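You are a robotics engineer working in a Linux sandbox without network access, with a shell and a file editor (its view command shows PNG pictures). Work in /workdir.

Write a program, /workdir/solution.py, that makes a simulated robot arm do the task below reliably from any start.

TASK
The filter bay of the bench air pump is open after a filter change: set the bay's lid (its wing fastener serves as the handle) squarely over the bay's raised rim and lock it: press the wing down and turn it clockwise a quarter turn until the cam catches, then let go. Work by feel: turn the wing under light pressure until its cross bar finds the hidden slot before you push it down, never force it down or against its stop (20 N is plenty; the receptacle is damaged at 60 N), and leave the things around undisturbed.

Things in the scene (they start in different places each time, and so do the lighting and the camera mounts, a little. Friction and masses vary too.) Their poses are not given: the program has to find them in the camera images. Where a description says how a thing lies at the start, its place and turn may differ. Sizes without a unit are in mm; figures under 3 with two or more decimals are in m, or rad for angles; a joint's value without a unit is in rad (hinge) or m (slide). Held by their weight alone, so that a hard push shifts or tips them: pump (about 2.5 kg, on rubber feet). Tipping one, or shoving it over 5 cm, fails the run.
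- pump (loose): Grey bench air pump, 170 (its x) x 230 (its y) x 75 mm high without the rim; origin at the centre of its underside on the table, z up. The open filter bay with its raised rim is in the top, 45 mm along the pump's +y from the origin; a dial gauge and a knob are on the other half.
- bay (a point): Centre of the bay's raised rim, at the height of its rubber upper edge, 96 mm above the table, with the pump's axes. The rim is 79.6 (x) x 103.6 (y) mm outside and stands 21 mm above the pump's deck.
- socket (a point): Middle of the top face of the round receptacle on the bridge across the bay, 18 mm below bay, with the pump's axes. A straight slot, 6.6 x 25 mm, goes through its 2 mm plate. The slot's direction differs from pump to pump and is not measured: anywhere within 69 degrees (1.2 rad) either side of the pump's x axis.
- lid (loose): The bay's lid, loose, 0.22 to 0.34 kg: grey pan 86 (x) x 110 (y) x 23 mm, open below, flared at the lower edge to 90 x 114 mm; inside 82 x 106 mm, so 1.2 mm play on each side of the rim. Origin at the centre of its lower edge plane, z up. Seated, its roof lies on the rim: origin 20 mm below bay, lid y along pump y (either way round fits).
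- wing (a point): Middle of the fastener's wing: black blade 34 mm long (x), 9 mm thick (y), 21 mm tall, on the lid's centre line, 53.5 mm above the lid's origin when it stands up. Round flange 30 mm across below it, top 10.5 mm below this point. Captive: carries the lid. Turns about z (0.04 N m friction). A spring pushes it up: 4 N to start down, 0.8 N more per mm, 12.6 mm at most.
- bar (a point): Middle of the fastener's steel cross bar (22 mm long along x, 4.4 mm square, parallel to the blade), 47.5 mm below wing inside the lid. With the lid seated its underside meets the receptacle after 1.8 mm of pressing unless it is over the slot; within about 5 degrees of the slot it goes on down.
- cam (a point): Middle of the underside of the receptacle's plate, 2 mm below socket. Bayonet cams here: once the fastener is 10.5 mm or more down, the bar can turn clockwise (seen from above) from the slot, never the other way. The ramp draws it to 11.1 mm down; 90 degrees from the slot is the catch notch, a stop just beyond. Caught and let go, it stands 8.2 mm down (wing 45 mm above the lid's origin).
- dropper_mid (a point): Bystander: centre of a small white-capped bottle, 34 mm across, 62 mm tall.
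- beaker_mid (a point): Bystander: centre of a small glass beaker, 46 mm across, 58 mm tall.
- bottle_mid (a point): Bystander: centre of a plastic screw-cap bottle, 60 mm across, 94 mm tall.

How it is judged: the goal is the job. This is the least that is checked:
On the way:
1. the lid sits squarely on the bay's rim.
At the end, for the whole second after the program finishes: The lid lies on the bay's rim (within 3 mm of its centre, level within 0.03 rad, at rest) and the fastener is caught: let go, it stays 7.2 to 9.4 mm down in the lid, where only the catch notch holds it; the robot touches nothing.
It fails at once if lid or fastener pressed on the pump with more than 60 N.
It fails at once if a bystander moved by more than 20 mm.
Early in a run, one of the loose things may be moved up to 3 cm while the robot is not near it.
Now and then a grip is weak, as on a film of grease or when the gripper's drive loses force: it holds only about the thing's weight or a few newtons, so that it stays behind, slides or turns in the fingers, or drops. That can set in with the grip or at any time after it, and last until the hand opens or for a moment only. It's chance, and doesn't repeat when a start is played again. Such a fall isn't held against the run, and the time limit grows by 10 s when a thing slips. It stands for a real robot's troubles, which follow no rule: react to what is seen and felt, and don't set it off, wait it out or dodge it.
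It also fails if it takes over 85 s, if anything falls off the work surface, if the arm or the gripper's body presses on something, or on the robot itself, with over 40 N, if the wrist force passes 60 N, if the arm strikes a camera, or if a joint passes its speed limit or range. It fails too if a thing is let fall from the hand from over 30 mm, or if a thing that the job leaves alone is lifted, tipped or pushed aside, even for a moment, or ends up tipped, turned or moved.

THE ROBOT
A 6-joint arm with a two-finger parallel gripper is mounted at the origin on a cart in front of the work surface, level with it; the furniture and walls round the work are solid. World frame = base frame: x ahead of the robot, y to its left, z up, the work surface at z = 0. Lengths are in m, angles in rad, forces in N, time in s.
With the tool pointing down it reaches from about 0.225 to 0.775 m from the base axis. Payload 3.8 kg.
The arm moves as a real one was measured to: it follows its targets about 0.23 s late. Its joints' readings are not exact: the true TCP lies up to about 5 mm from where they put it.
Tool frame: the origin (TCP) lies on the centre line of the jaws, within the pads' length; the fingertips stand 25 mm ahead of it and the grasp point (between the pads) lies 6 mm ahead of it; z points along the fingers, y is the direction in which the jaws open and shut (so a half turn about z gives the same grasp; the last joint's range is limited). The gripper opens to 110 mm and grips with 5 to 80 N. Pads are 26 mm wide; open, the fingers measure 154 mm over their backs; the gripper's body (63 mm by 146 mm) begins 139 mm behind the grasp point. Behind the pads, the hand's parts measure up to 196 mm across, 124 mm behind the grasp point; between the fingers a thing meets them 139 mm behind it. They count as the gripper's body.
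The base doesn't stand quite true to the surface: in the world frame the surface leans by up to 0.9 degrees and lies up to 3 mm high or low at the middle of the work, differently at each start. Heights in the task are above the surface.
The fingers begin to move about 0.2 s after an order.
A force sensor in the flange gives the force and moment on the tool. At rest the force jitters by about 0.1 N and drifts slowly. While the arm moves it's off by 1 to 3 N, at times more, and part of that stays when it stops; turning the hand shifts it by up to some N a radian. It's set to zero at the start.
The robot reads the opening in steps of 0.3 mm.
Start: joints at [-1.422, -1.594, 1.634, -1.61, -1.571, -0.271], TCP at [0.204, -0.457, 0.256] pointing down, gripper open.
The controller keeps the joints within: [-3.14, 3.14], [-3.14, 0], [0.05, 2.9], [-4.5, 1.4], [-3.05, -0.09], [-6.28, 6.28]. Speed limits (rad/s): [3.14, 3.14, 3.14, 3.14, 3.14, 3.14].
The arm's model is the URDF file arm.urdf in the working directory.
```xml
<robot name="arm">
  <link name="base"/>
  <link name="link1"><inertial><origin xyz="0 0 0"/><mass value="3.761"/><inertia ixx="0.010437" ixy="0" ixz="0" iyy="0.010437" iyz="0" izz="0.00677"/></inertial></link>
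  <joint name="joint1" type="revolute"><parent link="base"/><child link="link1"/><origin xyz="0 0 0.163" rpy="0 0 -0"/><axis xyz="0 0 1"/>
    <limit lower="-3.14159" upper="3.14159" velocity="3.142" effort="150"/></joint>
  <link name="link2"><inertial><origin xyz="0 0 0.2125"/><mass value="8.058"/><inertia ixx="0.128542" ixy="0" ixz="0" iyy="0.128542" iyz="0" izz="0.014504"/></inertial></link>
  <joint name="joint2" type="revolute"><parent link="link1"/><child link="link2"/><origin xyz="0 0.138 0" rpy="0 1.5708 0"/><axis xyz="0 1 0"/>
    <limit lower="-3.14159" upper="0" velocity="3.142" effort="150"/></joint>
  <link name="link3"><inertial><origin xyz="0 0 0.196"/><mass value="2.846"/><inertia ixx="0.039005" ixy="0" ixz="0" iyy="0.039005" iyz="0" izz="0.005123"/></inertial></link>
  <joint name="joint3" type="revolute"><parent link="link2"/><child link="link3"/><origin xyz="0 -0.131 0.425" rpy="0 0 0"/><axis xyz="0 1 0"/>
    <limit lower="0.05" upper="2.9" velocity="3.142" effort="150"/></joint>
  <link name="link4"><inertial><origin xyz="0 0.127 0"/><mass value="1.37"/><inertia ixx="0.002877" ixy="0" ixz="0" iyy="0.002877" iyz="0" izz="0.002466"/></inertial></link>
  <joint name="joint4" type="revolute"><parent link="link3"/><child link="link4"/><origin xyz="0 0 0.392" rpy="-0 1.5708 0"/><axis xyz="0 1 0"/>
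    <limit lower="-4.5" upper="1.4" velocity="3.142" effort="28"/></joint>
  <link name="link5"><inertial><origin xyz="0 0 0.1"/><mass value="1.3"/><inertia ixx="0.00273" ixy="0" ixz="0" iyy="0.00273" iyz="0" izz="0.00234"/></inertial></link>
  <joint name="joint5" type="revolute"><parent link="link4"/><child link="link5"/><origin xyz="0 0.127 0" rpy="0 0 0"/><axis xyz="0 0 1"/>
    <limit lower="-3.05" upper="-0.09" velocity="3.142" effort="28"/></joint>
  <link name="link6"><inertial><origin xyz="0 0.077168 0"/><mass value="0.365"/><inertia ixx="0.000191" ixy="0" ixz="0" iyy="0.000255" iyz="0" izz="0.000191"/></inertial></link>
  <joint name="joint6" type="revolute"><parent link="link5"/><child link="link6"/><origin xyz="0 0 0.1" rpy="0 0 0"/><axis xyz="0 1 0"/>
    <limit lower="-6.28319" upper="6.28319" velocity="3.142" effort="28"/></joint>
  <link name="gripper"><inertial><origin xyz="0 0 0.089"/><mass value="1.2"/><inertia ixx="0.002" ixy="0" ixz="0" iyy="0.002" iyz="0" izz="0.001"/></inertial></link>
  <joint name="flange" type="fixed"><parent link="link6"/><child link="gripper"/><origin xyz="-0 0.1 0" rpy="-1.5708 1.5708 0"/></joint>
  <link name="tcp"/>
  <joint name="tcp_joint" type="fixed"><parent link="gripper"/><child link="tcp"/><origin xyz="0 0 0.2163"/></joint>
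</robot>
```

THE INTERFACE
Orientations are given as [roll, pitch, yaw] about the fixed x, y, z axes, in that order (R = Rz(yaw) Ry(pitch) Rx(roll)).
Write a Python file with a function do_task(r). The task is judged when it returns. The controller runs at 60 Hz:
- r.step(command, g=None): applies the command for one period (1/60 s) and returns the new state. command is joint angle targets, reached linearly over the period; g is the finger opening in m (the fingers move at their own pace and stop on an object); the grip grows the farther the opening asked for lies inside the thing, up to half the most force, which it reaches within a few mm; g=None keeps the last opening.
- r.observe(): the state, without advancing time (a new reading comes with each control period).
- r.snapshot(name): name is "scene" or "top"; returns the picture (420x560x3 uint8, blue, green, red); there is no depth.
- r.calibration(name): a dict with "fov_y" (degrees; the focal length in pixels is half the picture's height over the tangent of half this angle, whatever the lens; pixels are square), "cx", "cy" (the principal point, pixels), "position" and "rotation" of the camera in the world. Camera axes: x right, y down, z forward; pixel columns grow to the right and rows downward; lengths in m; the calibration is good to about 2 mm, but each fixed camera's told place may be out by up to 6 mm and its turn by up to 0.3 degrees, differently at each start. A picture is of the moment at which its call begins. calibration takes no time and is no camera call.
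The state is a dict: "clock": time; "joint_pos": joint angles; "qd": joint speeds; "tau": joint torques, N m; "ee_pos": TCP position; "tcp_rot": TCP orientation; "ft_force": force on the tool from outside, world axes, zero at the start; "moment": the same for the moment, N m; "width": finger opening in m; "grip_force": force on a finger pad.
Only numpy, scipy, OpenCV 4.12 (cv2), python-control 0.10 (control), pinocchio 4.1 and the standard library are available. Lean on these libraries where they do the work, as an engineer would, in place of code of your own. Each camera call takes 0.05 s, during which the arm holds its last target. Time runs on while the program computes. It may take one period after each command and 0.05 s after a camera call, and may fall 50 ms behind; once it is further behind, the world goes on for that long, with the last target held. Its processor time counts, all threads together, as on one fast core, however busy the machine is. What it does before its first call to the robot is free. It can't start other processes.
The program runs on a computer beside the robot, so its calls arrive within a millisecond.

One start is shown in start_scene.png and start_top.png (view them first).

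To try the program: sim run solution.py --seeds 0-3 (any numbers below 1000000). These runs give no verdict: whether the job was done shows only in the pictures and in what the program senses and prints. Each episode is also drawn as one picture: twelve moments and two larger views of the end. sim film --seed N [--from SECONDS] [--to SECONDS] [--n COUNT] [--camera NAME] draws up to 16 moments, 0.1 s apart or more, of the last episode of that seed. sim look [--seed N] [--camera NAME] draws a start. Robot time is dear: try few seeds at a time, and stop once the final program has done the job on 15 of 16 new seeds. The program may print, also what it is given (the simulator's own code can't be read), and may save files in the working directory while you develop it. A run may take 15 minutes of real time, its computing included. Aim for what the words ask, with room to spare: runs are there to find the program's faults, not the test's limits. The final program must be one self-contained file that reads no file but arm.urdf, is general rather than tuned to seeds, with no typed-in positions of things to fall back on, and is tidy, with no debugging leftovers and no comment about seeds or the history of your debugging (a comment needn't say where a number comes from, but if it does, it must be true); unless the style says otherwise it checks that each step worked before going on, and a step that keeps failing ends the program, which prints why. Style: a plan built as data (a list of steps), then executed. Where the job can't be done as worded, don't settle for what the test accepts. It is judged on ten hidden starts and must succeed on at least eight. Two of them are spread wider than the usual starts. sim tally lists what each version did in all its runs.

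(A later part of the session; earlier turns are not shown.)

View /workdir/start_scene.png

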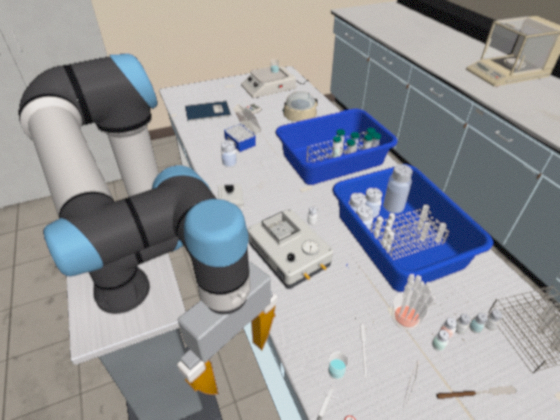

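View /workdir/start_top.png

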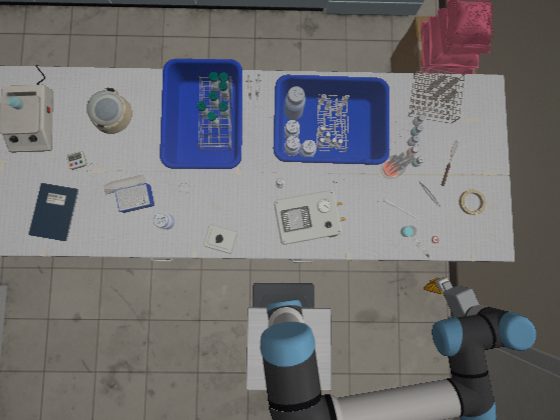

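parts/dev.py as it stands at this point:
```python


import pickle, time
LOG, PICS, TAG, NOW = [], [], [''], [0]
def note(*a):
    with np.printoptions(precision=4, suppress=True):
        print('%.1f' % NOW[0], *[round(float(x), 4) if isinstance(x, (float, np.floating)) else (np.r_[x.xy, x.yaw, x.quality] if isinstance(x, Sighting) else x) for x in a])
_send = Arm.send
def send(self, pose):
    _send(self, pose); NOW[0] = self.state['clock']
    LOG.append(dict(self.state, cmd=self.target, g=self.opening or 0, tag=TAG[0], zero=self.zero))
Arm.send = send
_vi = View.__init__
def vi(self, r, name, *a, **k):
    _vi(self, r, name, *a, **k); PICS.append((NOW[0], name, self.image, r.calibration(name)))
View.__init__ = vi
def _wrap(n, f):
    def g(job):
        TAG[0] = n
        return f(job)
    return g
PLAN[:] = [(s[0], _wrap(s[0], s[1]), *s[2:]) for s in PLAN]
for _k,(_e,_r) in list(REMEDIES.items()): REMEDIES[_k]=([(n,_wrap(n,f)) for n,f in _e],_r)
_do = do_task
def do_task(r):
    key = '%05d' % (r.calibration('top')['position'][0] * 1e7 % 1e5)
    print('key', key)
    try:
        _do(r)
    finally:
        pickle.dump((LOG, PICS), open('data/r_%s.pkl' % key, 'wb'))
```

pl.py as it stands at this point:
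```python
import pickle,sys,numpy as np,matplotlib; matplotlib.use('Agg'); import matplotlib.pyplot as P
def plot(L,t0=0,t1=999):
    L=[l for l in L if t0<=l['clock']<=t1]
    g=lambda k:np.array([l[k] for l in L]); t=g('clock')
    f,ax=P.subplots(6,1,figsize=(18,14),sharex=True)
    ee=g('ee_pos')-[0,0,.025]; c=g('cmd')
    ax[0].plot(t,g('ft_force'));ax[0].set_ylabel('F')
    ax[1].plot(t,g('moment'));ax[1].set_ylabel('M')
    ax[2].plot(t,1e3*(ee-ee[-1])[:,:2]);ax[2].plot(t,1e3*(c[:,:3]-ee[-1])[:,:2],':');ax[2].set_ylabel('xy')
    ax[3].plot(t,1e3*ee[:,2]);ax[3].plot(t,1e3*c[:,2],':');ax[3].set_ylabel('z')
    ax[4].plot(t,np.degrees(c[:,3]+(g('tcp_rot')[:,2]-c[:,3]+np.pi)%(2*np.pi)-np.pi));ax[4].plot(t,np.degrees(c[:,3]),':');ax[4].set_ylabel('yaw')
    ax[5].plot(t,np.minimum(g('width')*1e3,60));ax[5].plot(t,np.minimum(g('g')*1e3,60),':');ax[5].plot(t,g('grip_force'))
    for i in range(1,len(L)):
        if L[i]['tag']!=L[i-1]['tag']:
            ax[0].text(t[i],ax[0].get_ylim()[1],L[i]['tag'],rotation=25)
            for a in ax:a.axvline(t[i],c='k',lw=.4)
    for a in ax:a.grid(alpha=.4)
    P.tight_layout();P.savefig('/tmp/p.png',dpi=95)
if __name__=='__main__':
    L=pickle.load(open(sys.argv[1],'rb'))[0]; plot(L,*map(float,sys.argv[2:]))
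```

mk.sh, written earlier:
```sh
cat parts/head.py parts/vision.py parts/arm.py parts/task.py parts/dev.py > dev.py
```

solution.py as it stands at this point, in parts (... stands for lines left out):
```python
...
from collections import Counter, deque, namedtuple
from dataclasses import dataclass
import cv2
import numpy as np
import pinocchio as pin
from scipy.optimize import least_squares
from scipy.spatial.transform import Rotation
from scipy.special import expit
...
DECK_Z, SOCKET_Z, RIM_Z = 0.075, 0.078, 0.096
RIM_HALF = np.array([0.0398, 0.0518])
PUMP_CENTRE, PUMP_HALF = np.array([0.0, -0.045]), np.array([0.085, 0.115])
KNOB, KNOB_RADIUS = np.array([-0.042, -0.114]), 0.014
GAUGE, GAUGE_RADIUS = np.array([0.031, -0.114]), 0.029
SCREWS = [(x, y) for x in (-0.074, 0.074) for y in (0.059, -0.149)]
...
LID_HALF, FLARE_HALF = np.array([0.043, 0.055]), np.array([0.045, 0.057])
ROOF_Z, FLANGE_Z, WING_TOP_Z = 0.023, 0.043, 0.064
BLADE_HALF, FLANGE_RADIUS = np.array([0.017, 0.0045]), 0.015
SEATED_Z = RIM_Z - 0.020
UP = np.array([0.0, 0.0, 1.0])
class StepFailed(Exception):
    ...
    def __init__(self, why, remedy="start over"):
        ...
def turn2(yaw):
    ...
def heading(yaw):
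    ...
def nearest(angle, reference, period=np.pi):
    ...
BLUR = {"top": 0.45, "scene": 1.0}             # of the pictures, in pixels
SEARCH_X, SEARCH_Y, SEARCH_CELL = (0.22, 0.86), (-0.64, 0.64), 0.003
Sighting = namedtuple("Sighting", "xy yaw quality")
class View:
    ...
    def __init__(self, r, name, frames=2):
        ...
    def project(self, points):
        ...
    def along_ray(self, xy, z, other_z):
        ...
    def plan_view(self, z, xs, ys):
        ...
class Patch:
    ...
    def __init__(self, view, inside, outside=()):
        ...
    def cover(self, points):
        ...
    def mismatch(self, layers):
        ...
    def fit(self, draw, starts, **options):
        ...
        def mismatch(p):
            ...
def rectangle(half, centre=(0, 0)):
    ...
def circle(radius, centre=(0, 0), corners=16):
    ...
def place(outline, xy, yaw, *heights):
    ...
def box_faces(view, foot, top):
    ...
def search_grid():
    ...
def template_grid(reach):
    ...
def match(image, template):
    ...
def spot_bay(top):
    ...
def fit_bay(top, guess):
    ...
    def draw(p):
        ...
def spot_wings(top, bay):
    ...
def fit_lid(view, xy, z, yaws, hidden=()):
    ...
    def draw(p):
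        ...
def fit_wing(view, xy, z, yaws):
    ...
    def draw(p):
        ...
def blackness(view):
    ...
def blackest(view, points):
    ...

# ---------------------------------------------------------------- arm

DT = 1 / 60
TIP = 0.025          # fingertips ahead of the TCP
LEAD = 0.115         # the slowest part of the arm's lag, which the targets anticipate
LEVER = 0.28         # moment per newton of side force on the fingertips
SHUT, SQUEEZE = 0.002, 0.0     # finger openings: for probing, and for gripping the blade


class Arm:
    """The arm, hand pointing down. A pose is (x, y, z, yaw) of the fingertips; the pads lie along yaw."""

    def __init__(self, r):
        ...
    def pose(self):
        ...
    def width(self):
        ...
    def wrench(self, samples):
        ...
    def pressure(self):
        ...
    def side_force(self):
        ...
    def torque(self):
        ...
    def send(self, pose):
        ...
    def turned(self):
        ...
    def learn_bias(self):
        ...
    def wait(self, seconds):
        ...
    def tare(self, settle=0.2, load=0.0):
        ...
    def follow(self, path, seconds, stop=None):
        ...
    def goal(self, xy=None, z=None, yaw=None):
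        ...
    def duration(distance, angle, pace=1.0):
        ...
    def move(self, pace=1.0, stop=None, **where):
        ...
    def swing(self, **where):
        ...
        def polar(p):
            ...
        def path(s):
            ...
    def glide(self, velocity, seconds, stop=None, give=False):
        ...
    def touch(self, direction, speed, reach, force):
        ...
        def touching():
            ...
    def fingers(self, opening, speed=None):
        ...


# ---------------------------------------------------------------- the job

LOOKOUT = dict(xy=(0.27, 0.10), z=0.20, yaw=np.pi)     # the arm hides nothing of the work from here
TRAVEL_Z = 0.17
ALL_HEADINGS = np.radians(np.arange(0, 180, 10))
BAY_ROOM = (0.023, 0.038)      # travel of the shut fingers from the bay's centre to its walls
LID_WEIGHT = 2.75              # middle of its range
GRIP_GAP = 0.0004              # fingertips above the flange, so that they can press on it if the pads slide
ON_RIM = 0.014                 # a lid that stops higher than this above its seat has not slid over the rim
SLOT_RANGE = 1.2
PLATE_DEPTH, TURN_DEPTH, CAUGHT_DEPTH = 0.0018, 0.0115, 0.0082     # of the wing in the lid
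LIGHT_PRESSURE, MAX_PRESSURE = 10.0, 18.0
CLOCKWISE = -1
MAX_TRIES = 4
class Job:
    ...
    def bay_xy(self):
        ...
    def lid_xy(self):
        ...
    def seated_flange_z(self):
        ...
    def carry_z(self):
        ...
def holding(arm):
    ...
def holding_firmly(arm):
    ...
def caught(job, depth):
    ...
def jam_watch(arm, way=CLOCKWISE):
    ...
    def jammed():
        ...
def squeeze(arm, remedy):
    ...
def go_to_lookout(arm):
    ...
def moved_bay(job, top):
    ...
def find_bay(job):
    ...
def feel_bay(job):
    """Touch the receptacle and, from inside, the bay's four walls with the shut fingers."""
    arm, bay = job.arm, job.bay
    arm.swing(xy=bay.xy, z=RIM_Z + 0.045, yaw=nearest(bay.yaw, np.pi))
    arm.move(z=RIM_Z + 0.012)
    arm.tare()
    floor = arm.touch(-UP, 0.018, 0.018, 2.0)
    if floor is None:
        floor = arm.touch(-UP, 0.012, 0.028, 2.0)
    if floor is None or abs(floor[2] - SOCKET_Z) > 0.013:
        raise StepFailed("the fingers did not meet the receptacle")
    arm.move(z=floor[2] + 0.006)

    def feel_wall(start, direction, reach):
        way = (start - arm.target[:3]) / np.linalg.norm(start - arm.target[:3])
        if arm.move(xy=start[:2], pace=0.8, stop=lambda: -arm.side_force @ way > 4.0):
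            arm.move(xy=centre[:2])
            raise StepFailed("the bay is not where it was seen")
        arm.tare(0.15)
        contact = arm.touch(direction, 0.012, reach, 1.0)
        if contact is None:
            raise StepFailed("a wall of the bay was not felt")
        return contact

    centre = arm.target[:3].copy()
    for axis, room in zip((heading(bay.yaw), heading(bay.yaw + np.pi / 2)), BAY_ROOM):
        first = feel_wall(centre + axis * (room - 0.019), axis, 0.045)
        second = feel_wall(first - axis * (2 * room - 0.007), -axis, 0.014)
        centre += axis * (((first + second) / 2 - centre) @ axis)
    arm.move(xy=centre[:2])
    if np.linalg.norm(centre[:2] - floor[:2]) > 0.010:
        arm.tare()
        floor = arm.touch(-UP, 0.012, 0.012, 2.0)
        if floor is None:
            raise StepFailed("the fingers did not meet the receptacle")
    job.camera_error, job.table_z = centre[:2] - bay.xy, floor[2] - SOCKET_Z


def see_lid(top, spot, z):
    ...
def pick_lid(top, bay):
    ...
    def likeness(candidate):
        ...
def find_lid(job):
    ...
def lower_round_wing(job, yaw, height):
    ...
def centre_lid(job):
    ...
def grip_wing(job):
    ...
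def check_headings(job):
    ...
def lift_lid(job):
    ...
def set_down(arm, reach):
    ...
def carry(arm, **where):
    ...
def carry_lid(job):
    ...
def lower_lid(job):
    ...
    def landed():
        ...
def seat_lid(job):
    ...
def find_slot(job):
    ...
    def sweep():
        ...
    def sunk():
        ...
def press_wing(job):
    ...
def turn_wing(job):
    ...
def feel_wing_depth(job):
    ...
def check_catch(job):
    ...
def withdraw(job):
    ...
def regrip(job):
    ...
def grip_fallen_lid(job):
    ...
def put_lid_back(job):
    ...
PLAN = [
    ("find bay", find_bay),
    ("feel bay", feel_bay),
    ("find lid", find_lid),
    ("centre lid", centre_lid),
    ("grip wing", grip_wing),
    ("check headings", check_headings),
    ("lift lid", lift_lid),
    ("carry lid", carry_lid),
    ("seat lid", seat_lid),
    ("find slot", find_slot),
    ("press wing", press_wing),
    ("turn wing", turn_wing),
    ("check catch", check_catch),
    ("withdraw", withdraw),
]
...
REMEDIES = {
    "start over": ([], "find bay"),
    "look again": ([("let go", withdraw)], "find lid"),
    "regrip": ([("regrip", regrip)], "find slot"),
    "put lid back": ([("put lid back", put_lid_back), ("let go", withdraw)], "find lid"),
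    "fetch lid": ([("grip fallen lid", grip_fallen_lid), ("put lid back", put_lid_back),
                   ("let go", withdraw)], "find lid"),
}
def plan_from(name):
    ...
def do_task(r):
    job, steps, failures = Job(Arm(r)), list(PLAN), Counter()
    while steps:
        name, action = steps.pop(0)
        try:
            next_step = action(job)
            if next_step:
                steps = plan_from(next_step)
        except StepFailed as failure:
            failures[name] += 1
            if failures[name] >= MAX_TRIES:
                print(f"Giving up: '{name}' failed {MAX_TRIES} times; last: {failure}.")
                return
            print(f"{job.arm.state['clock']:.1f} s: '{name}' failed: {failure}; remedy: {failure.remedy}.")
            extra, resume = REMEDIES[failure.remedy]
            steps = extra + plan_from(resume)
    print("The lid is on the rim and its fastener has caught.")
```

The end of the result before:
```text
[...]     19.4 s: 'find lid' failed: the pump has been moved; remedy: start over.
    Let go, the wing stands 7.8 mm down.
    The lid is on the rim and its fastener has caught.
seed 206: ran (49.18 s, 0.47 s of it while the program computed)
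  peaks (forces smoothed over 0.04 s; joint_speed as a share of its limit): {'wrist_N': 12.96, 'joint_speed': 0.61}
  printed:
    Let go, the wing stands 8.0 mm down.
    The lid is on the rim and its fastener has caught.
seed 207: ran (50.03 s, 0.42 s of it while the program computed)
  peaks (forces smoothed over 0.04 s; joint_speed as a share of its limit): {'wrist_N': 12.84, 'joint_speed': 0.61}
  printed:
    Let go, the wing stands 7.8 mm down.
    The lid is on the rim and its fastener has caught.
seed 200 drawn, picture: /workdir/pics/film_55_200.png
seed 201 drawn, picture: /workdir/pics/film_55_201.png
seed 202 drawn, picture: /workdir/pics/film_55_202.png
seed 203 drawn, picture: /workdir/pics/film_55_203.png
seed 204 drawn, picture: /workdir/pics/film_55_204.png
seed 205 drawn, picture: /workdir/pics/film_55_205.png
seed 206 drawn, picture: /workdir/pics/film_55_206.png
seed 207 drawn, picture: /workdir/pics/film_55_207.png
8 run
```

```bash
cd /workdir; sim run dev.py --seeds 201; f=$(ls -t data/r_*|head -1); echo $f; python3 pl.py $f 30 58
```

View /tmp/p.png

View /workdir/pics/film_55_201.png

```text
seed 201: ran (72.37 s, 0.6 s of it while the program computed)
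  peaks (forces smoothed over 0.04 s; joint_speed as a share of its limit): {'wrist_N': 19.44, 'joint_speed': 0.61}
  printed:
    key 85480
    11.2 span 0.0462
    14.9 span 0.0774
    16.5 error [ 0.0033 -0.0103] -0.0046
    18.4 bay moved [0. 0.] 0.0 0.9479
    18.4 lid [0.5796 0.2595 0.6794 0.9805] [0.5811 0.2604 0.3373 0.8973] [0.5885 0.257  0.721  0.9951] 0.0
    23.3 roof 0.0054
    24.6 ends 0.0325 5.2046
    28.6 grip 0.0068 39.9997
    28.6 bay moved [0. 0.] 0.0001 0.9477
    28.6 in hand [0.5879 0.2538 0.3266 0.9524] -0.0107 [-0.0006 -0.0032]
    34.7 seat 0.0022 [-0. -0.]
    40.6 slot 0.1156 0.0002 -0.0012
    42.5 down 0.0114 13.1779
    45.7 turned False 91.148
    48.3 flange 0.0064
    48.3 s: 'check catch' failed: the cam has not caught; remedy: regrip.
    50.1 flange 0.0065
    51.2 grip 0.0068 40.0198
    52.4 down 0.0113 16.799
    52.8 turned False 91.148
    55.7 flange 0.0065
    55.7 s: 'check catch' failed: the cam has not caught; remedy: regrip.
    57.5 flange 0.0065
    58.6 grip 0.0068 40.0124
    59.8 down 0.0113 17.1101
    60.2 turned False 91.148
    63.2 flange 0.0065
    63.2 s: 'check catch' failed: the cam has not caught; remedy: regrip.
    64.9 flange 0.0064
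    66.0 grip 0.0071 39.8809
    67.3 down 0.0113 19.617
    67.6 turned True 90.4318
    71.0 flange 0.0065
    Giving up: 'check catch' failed 4 times; last: the cam has not caught.
seed 201 drawn, picture: /workdir/pics/film_56_201.png
1 run
data/r_85480.pkl
```

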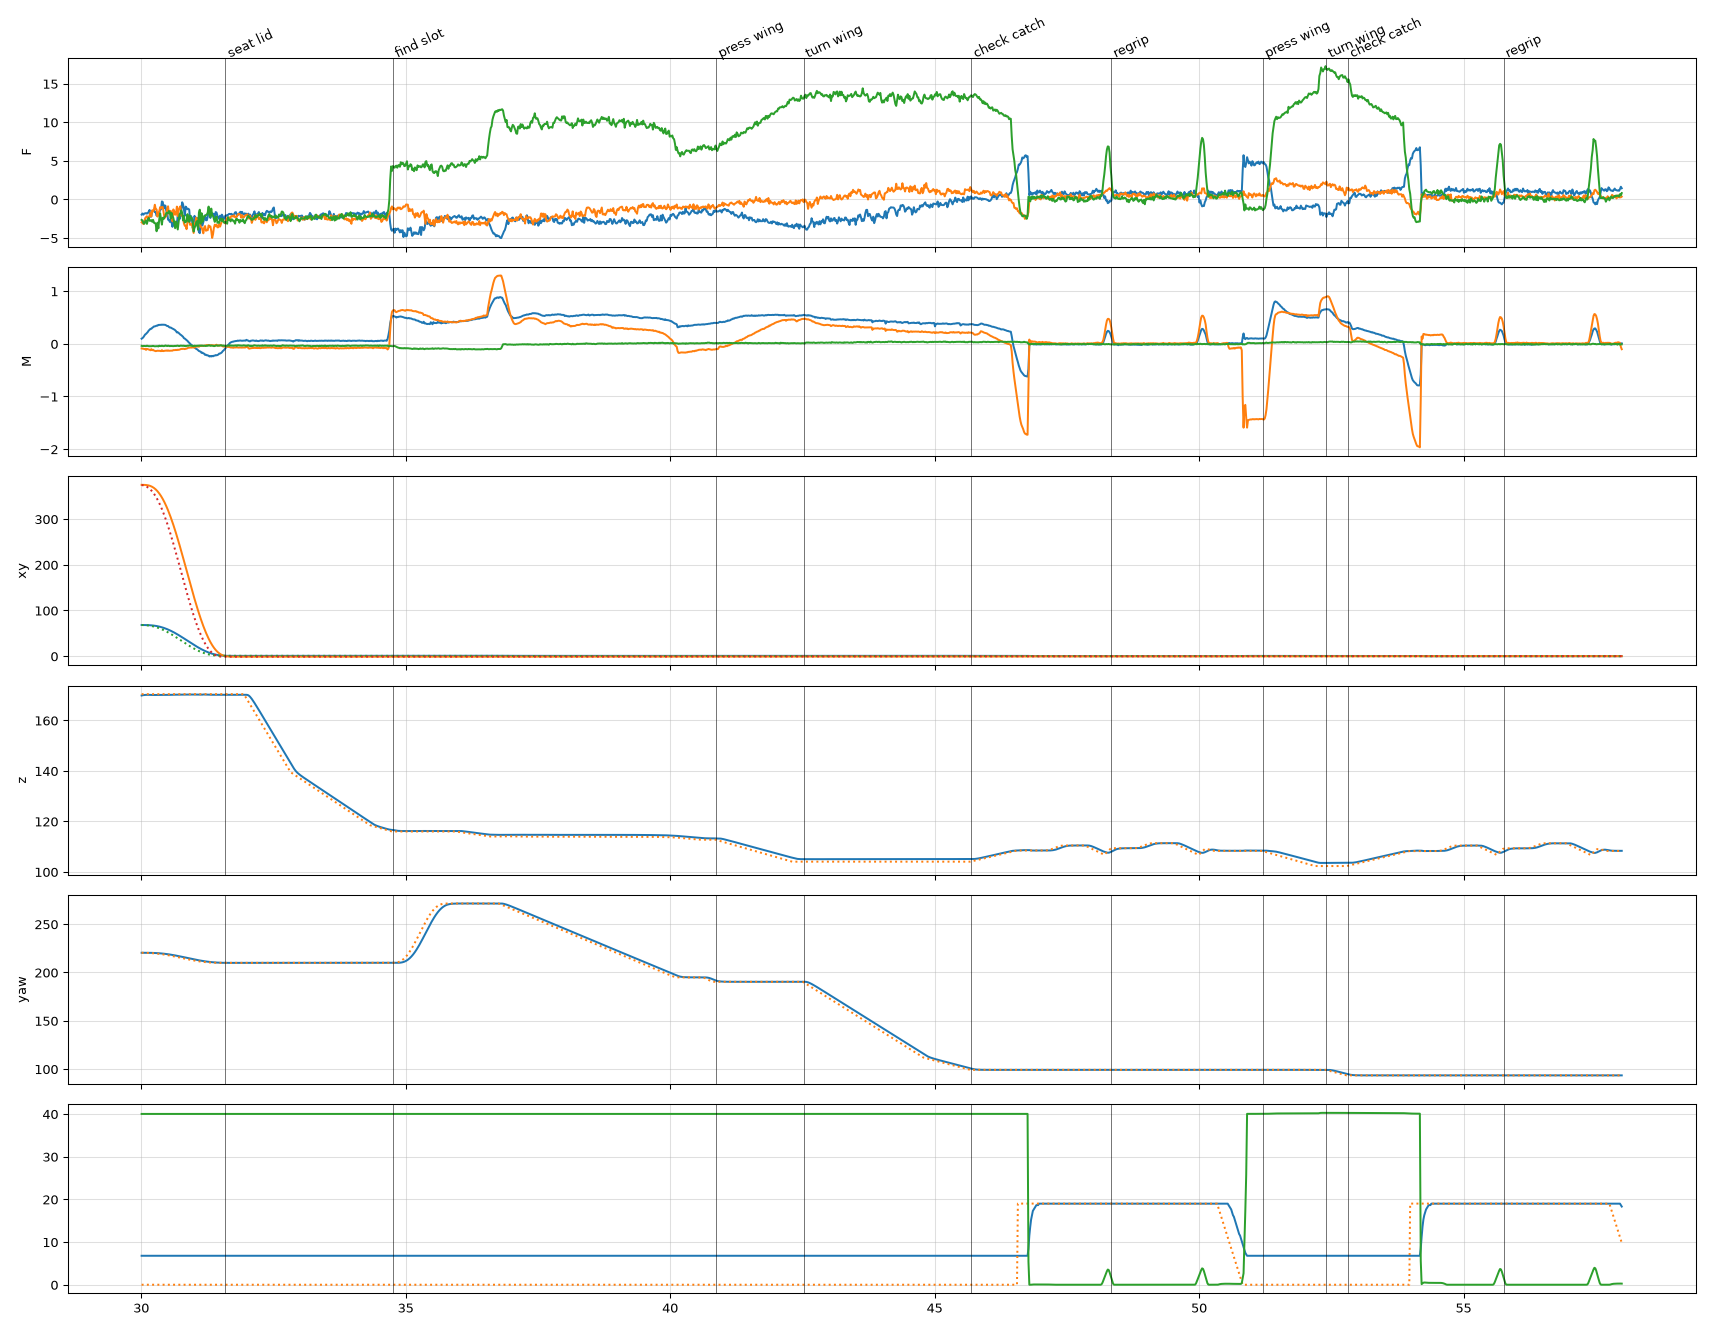

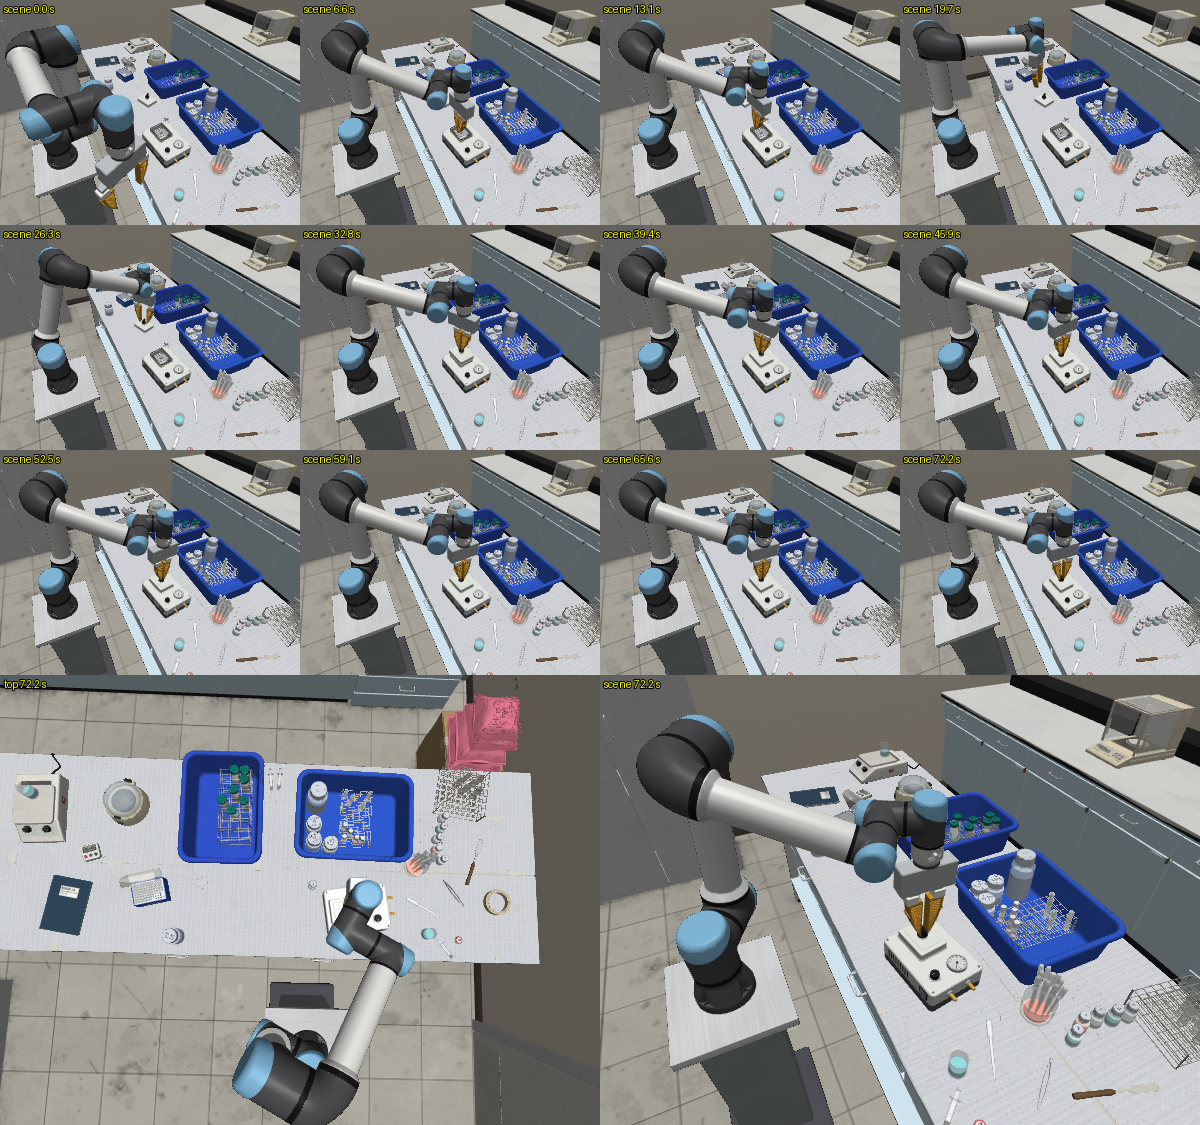

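```bash
cd /workdir; python3 - <<'E'
import re
s=open('parts/task.py').read()
s=s.replace("BAY_ROOM = (0.023, 0.038)      # travel of the shut fingers","BAY_ROOM = (0.023, 0.035)      # travel of the probing fingers")
s=s.replace("= SHUT","= PROBE").replace("four walls with the shut fingers","four walls with the fingertips")
s=s.replace('''last: {failure}.")
''','''last: {failure}.")
                if not holding(job.arm):
                    withdraw(job)
''')
open('parts/task.py','w').write(s)
s=open('parts/arm.py').read()
s=s.replace("SHUT, SQUEEZE = 0.002, 0.0     # finger openings: for probing, and for gripping the blade","PROBE = 0.009        # finger opening for probing: too wide for the tips to dip into the slot\nSQUEEZE = 0.0        # finger opening asked for to grip the blade")
open('parts/arm.py','w').write(s)
s=open('parts/task.py').read()
s=s.replace("                if not holding(job.arm):\n","                if job.arm.state[\"grip_force\"] < 1.0:\n")
open('parts/task.py','w').write(s)
t=''.join(open('parts/%s.py'%n).read() for n in ('head','vision','arm','task'))
t=re.sub(r'(?m)^ *note\(.*\n','',t)
open('solution.py','w').write(t)
E
grep -n SHUT solution.py; sh mk.sh; sim run dev.py --seeds 201,202
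```

```text
seed 201: ran (51.28 s, 0.57 s of it while the program computed)
  peaks (forces smoothed over 0.04 s; joint_speed as a share of its limit): {'wrist_N': 12.82, 'joint_speed': 0.61}
  printed:
    key 85480
    11.2 span 0.0462
    14.7 span 0.0705
    16.2 error [ 0.0032 -0.0102] -0.003
    18.1 bay moved [-0.  0.] 0.0 0.9478
    18.1 lid [0.5796 0.2595 0.6785 0.9805] [0.5811 0.2604 0.3373 0.8974] [0.5885 0.257  0.719  0.9948] 0.0
    23.1 roof 0.0036
    24.4 ends 0.0325 5.241
    28.4 grip 0.0068 40.0146
    28.4 bay moved [0. 0.] -0.0 0.9468
    28.4 in hand [0.5879 0.2538 0.3249 0.9519] -0.0124 [-0.0006 -0.0032]
    34.9 seat 0.0005 [-0. -0.]
    40.8 slot 0.1204 -0.0015 -0.0012
    42.7 down 0.0114 13.3151
    45.9 turned False 91.148
    48.7 flange 0.008
    Let go, the wing stands 8.0 mm down.
    The lid is on the rim and its fastener has caught.
seed 202: ran (55.98 s, 0.78 s of it while the program computed)
  peaks (forces smoothed over 0.04 s; joint_speed as a share of its limit): {'wrist_N': 12.81, 'joint_speed': 0.71}
  printed:
    key 57882
    5.3 s: 'feel bay' failed: the fingers did not meet the receptacle; remedy: start over.
    15.5 span 0.0462
    19.7 span 0.0704
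    20.1 error [-0.0017 -0.0018] -0.001
    21.8 bay moved [-0.0001 -0.0001] -0.0004 0.945
    21.8 lid [0.5178 0.2043 0.3774 0.9892] [0.5191 0.2058 0.0194 0.7825] [0.5083 0.1957 0.3125 0.9971] 0.0
    27.1 roof 0.0002
    28.4 ends 0.0325 5.2434
    32.4 grip 0.0068 40.1496
    32.4 bay moved [-0.0023  0.0015] 0.0234 0.4196
    32.4 in hand [0.5084 0.1873 0.0172 0.9856] -0.0022 [ 0.0001 -0.0083]
    38.5 seat 0.0005 [-0. -0.]
    45.5 slot -0.3257 -0.0015 -0.0012
    47.4 down 0.0115 12.977
    50.5 turned False 91.148
    53.4 flange 0.008
    Let go, the wing stands 8.0 mm down.
    The lid is on the rim and its fastener has caught.
seed 201 drawn, picture: /workdir/pics/film_58_201.png
seed 202 drawn, picture: /workdir/pics/film_58_202.png
2 run
```

```bash
cd /workdir; sim run solution.py --seeds 300-307 | grep -v drawn; sim run solution.py --seeds 308-315 | grep -v drawn
```

```text
seed 300: ran (52.08 s, 0.49 s of it while the program computed)
  peaks (forces smoothed over 0.04 s; joint_speed as a share of its limit): {'wrist_N': 13.03, 'joint_speed': 0.61}
  printed:
    Let go, the wing stands 8.0 mm down.
    The lid is on the rim and its fastener has caught.
seed 301: ran (54.77 s, 0.47 s of it while the program computed)
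  peaks (forces smoothed over 0.04 s; joint_speed as a share of its limit): {'wrist_N': 12.76, 'joint_speed': 0.61}
  printed:
    Let go, the wing stands 8.0 mm down.
    The lid is on the rim and its fastener has caught.
seed 302: ran (69.39 s, 0.66 s of it while the program computed)
  peaks (forces smoothed over 0.04 s; joint_speed as a share of its limit): {'wrist_N': 12.78, 'joint_speed': 0.61}
  printed:
    17.3 s: 'find lid' failed: the pump has been moved; remedy: start over.
    Let go, the wing stands 8.0 mm down.
    The lid is on the rim and its fastener has caught.
seed 303: ran (57.45 s, 0.48 s of it while the program computed)
  peaks (forces smoothed over 0.04 s; joint_speed as a share of its limit): {'wrist_N': 12.81, 'joint_speed': 0.61}
  printed:
    5.4 s: 'feel bay' failed: the fingers did not meet the receptacle; remedy: start over.
    Let go, the wing stands 7.9 mm down.
    The lid is on the rim and its fastener has caught.
seed 304: ran (68.8 s, 0.6 s of it while the program computed)
  peaks (forces smoothed over 0.04 s; joint_speed as a share of its limit): {'wrist_N': 12.79, 'joint_speed': 0.68}
  printed:
    17.6 s: 'find lid' failed: the pump has been moved; remedy: start over.
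    Let go, the wing stands 7.8 mm down.
    The lid is on the rim and its fastener has caught.
seed 305: ran (50.47 s, 0.47 s of it while the program computed)
  peaks (forces smoothed over 0.04 s; joint_speed as a share of its limit): {'wrist_N': 12.71, 'joint_speed': 0.61}
  printed:
    Let go, the wing stands 8.0 mm down.
    The lid is on the rim and its fastener has caught.
seed 306: ran (52.66 s, 0.49 s of it while the program computed)
  peaks (forces smoothed over 0.04 s; joint_speed as a share of its limit): {'wrist_N': 12.77, 'joint_speed': 0.61}
  printed:
    Let go, the wing stands 8.0 mm down.
    The lid is on the rim and its fastener has caught.
seed 307: ran (49.74 s, 0.41 s of it while the program computed)
  peaks (forces smoothed over 0.04 s; joint_speed as a share of its limit): {'wrist_N': 12.79, 'joint_speed': 0.62}
  printed:
    Let go, the wing stands 8.0 mm down.
    The lid is on the rim and its fastener has caught.
8 run
seed 308: ran (50.1 s, 0.4 s of it while the program computed)
  peaks (forces smoothed over 0.04 s; joint_speed as a share of its limit): {'wrist_N': 12.8, 'joint_speed': 0.61}
  printed:
    Let go, the wing stands 7.8 mm down.
    The lid is on the rim and its fastener has caught.
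seed 309: ran (67.01 s, 0.59 s of it while the program computed)
  peaks (forces smoothed over 0.04 s; joint_speed as a share of its limit): {'wrist_N': 12.93, 'joint_speed': 0.62}
  printed:
    16.9 s: 'find lid' failed: the pump has been moved; remedy: start over.
    Let go, the wing stands 8.0 mm down.
    The lid is on the rim and its fastener has caught.
seed 310: ran (52.38 s, 0.4 s of it while the program computed)
  peaks (forces smoothed over 0.04 s; joint_speed as a share of its limit): {'wrist_N': 13.76, 'joint_speed': 0.61}
  printed:
    Let go, the wing stands 8.0 mm down.
    The lid is on the rim and its fastener has caught.
seed 311: ran (55.18 s, 0.42 s of it while the program computed)
  peaks (forces smoothed over 0.04 s; joint_speed as a share of its limit): {'wrist_N': 12.89, 'joint_speed': 0.65}
  printed:
    5.1 s: 'feel bay' failed: the fingers did not meet the receptacle; remedy: start over.
    Let go, the wing stands 8.1 mm down.
    The lid is on the rim and its fastener has caught.
seed 312: ran (53.31 s, 0.47 s of it while the program computed)
  peaks (forces smoothed over 0.04 s; joint_speed as a share of its limit): {'wrist_N': 12.83, 'joint_speed': 0.61}
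  printed:
    Let go, the wing stands 7.8 mm down.
    The lid is on the rim and its fastener has caught.
seed 313: ran (49.12 s, 0.4 s of it while the program computed)
  peaks (forces smoothed over 0.04 s; joint_speed as a share of its limit): {'wrist_N': 12.93, 'joint_speed': 0.61}
  printed:
    Let go, the wing stands 7.8 mm down.
    The lid is on the rim and its fastener has caught.
seed 314: ran (65.78 s, 1.35 s of it while the program computed)
  peaks (forces smoothed over 0.04 s; joint_speed as a share of its limit): {'wrist_N': 11.72, 'joint_speed': 0.54}
  printed:
    20.7 s: 'find lid' failed: the pump has been moved; remedy: start over.
    41.2 s: 'centre lid' failed: the fingers met something above the lid's roof; remedy: look again.
    49.0 s: 'centre lid' failed: the fingers met something above the lid's roof; remedy: look again.
    56.8 s: 'centre lid' failed: the fingers met something above the lid's roof; remedy: look again.
    Giving up: 'centre lid' failed 4 times; last: the fingers met something above the lid's roof.
seed 315: ran (52.72 s, 0.4 s of it while the program computed)
  peaks (forces smoothed over 0.04 s; joint_speed as a share of its limit): {'wrist_N': 12.84, 'joint_speed': 0.61}
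  printed:
    Let go, the wing stands 8.0 mm down.
    The lid is on the rim and its fastener has caught.
8 run
```

```bash
cd /workdir; ls pics/*_314.png; sim run dev.py --seeds 314; f=$(ls -t data/r_*|head -1); echo $f; python3 pl.py $f 3 50; cp $(ls -t pics/film*_314.png|head -1) /tmp/f.png
```

View /tmp/p.png

View /tmp/f.png

```text
pics/film_74_314.png
seed 314: ran (66.39 s, 1.91 s of it while the program computed)
  peaks (forces smoothed over 0.04 s; joint_speed as a share of its limit): {'wrist_N': 11.8, 'joint_speed': 0.54}
  printed:
    key 30333
    12.1 span 0.0461
    17.5 span 0.0702
    19.0 error [0.0138 0.0152] 0.0
    20.8 bay moved [0.0093 0.016 ] -0.003 0.9386
    20.8 s: 'find lid' failed: the pump has been moved; remedy: start over.
    30.6 span 0.046
    34.8 span 0.0704
    35.2 error [ 0.0046 -0.0008] -0.0002
    37.0 bay moved [-0.  0.] -0.0 0.9386
    37.0 lid [ 0.621  -0.1889  2.7675  0.9827] [ 0.6221 -0.1902  2.7706  0.818 ] [ 0.6231 -0.1872  2.8169  0.9974] 0.0
    41.5 s: 'centre lid' failed: the fingers met something above the lid's roof; remedy: look again.
    44.8 bay moved [-0. -0.] -0.0001 0.9388
    44.8 lid [ 0.621  -0.1889  2.7679  0.9826] [ 0.6221 -0.1902  2.7706  0.8187] [ 0.6231 -0.1872  2.8191  0.9975] 0.0
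    49.3 s: 'centre lid' failed: the fingers met something above the lid's roof; remedy: look again.
    52.6 bay moved [-0. -0.] 0.0 0.9387
    52.6 lid [ 0.621  -0.1889  2.7678  0.9825] [ 0.6221 -0.1902  2.7704  0.8201] [ 0.6231 -0.1872  2.82    0.9974] 0.0
    57.1 s: 'centre lid' failed: the fingers met something above the lid's roof; remedy: look again.
    60.5 bay moved [ 0. -0.] 0.0 0.9384
    60.5 lid [ 0.621  -0.1889  2.7688  0.9825] [ 0.6221 -0.1902  2.7708  0.8187] [ 0.6231 -0.1872  2.8201  0.9974] 0.0
    Giving up: 'centre lid' failed 4 times; last: the fingers met something above the lid's roof.
seed 314 drawn, picture: /workdir/pics/film_75_314.png
1 run
data/r_30333.pkl
```

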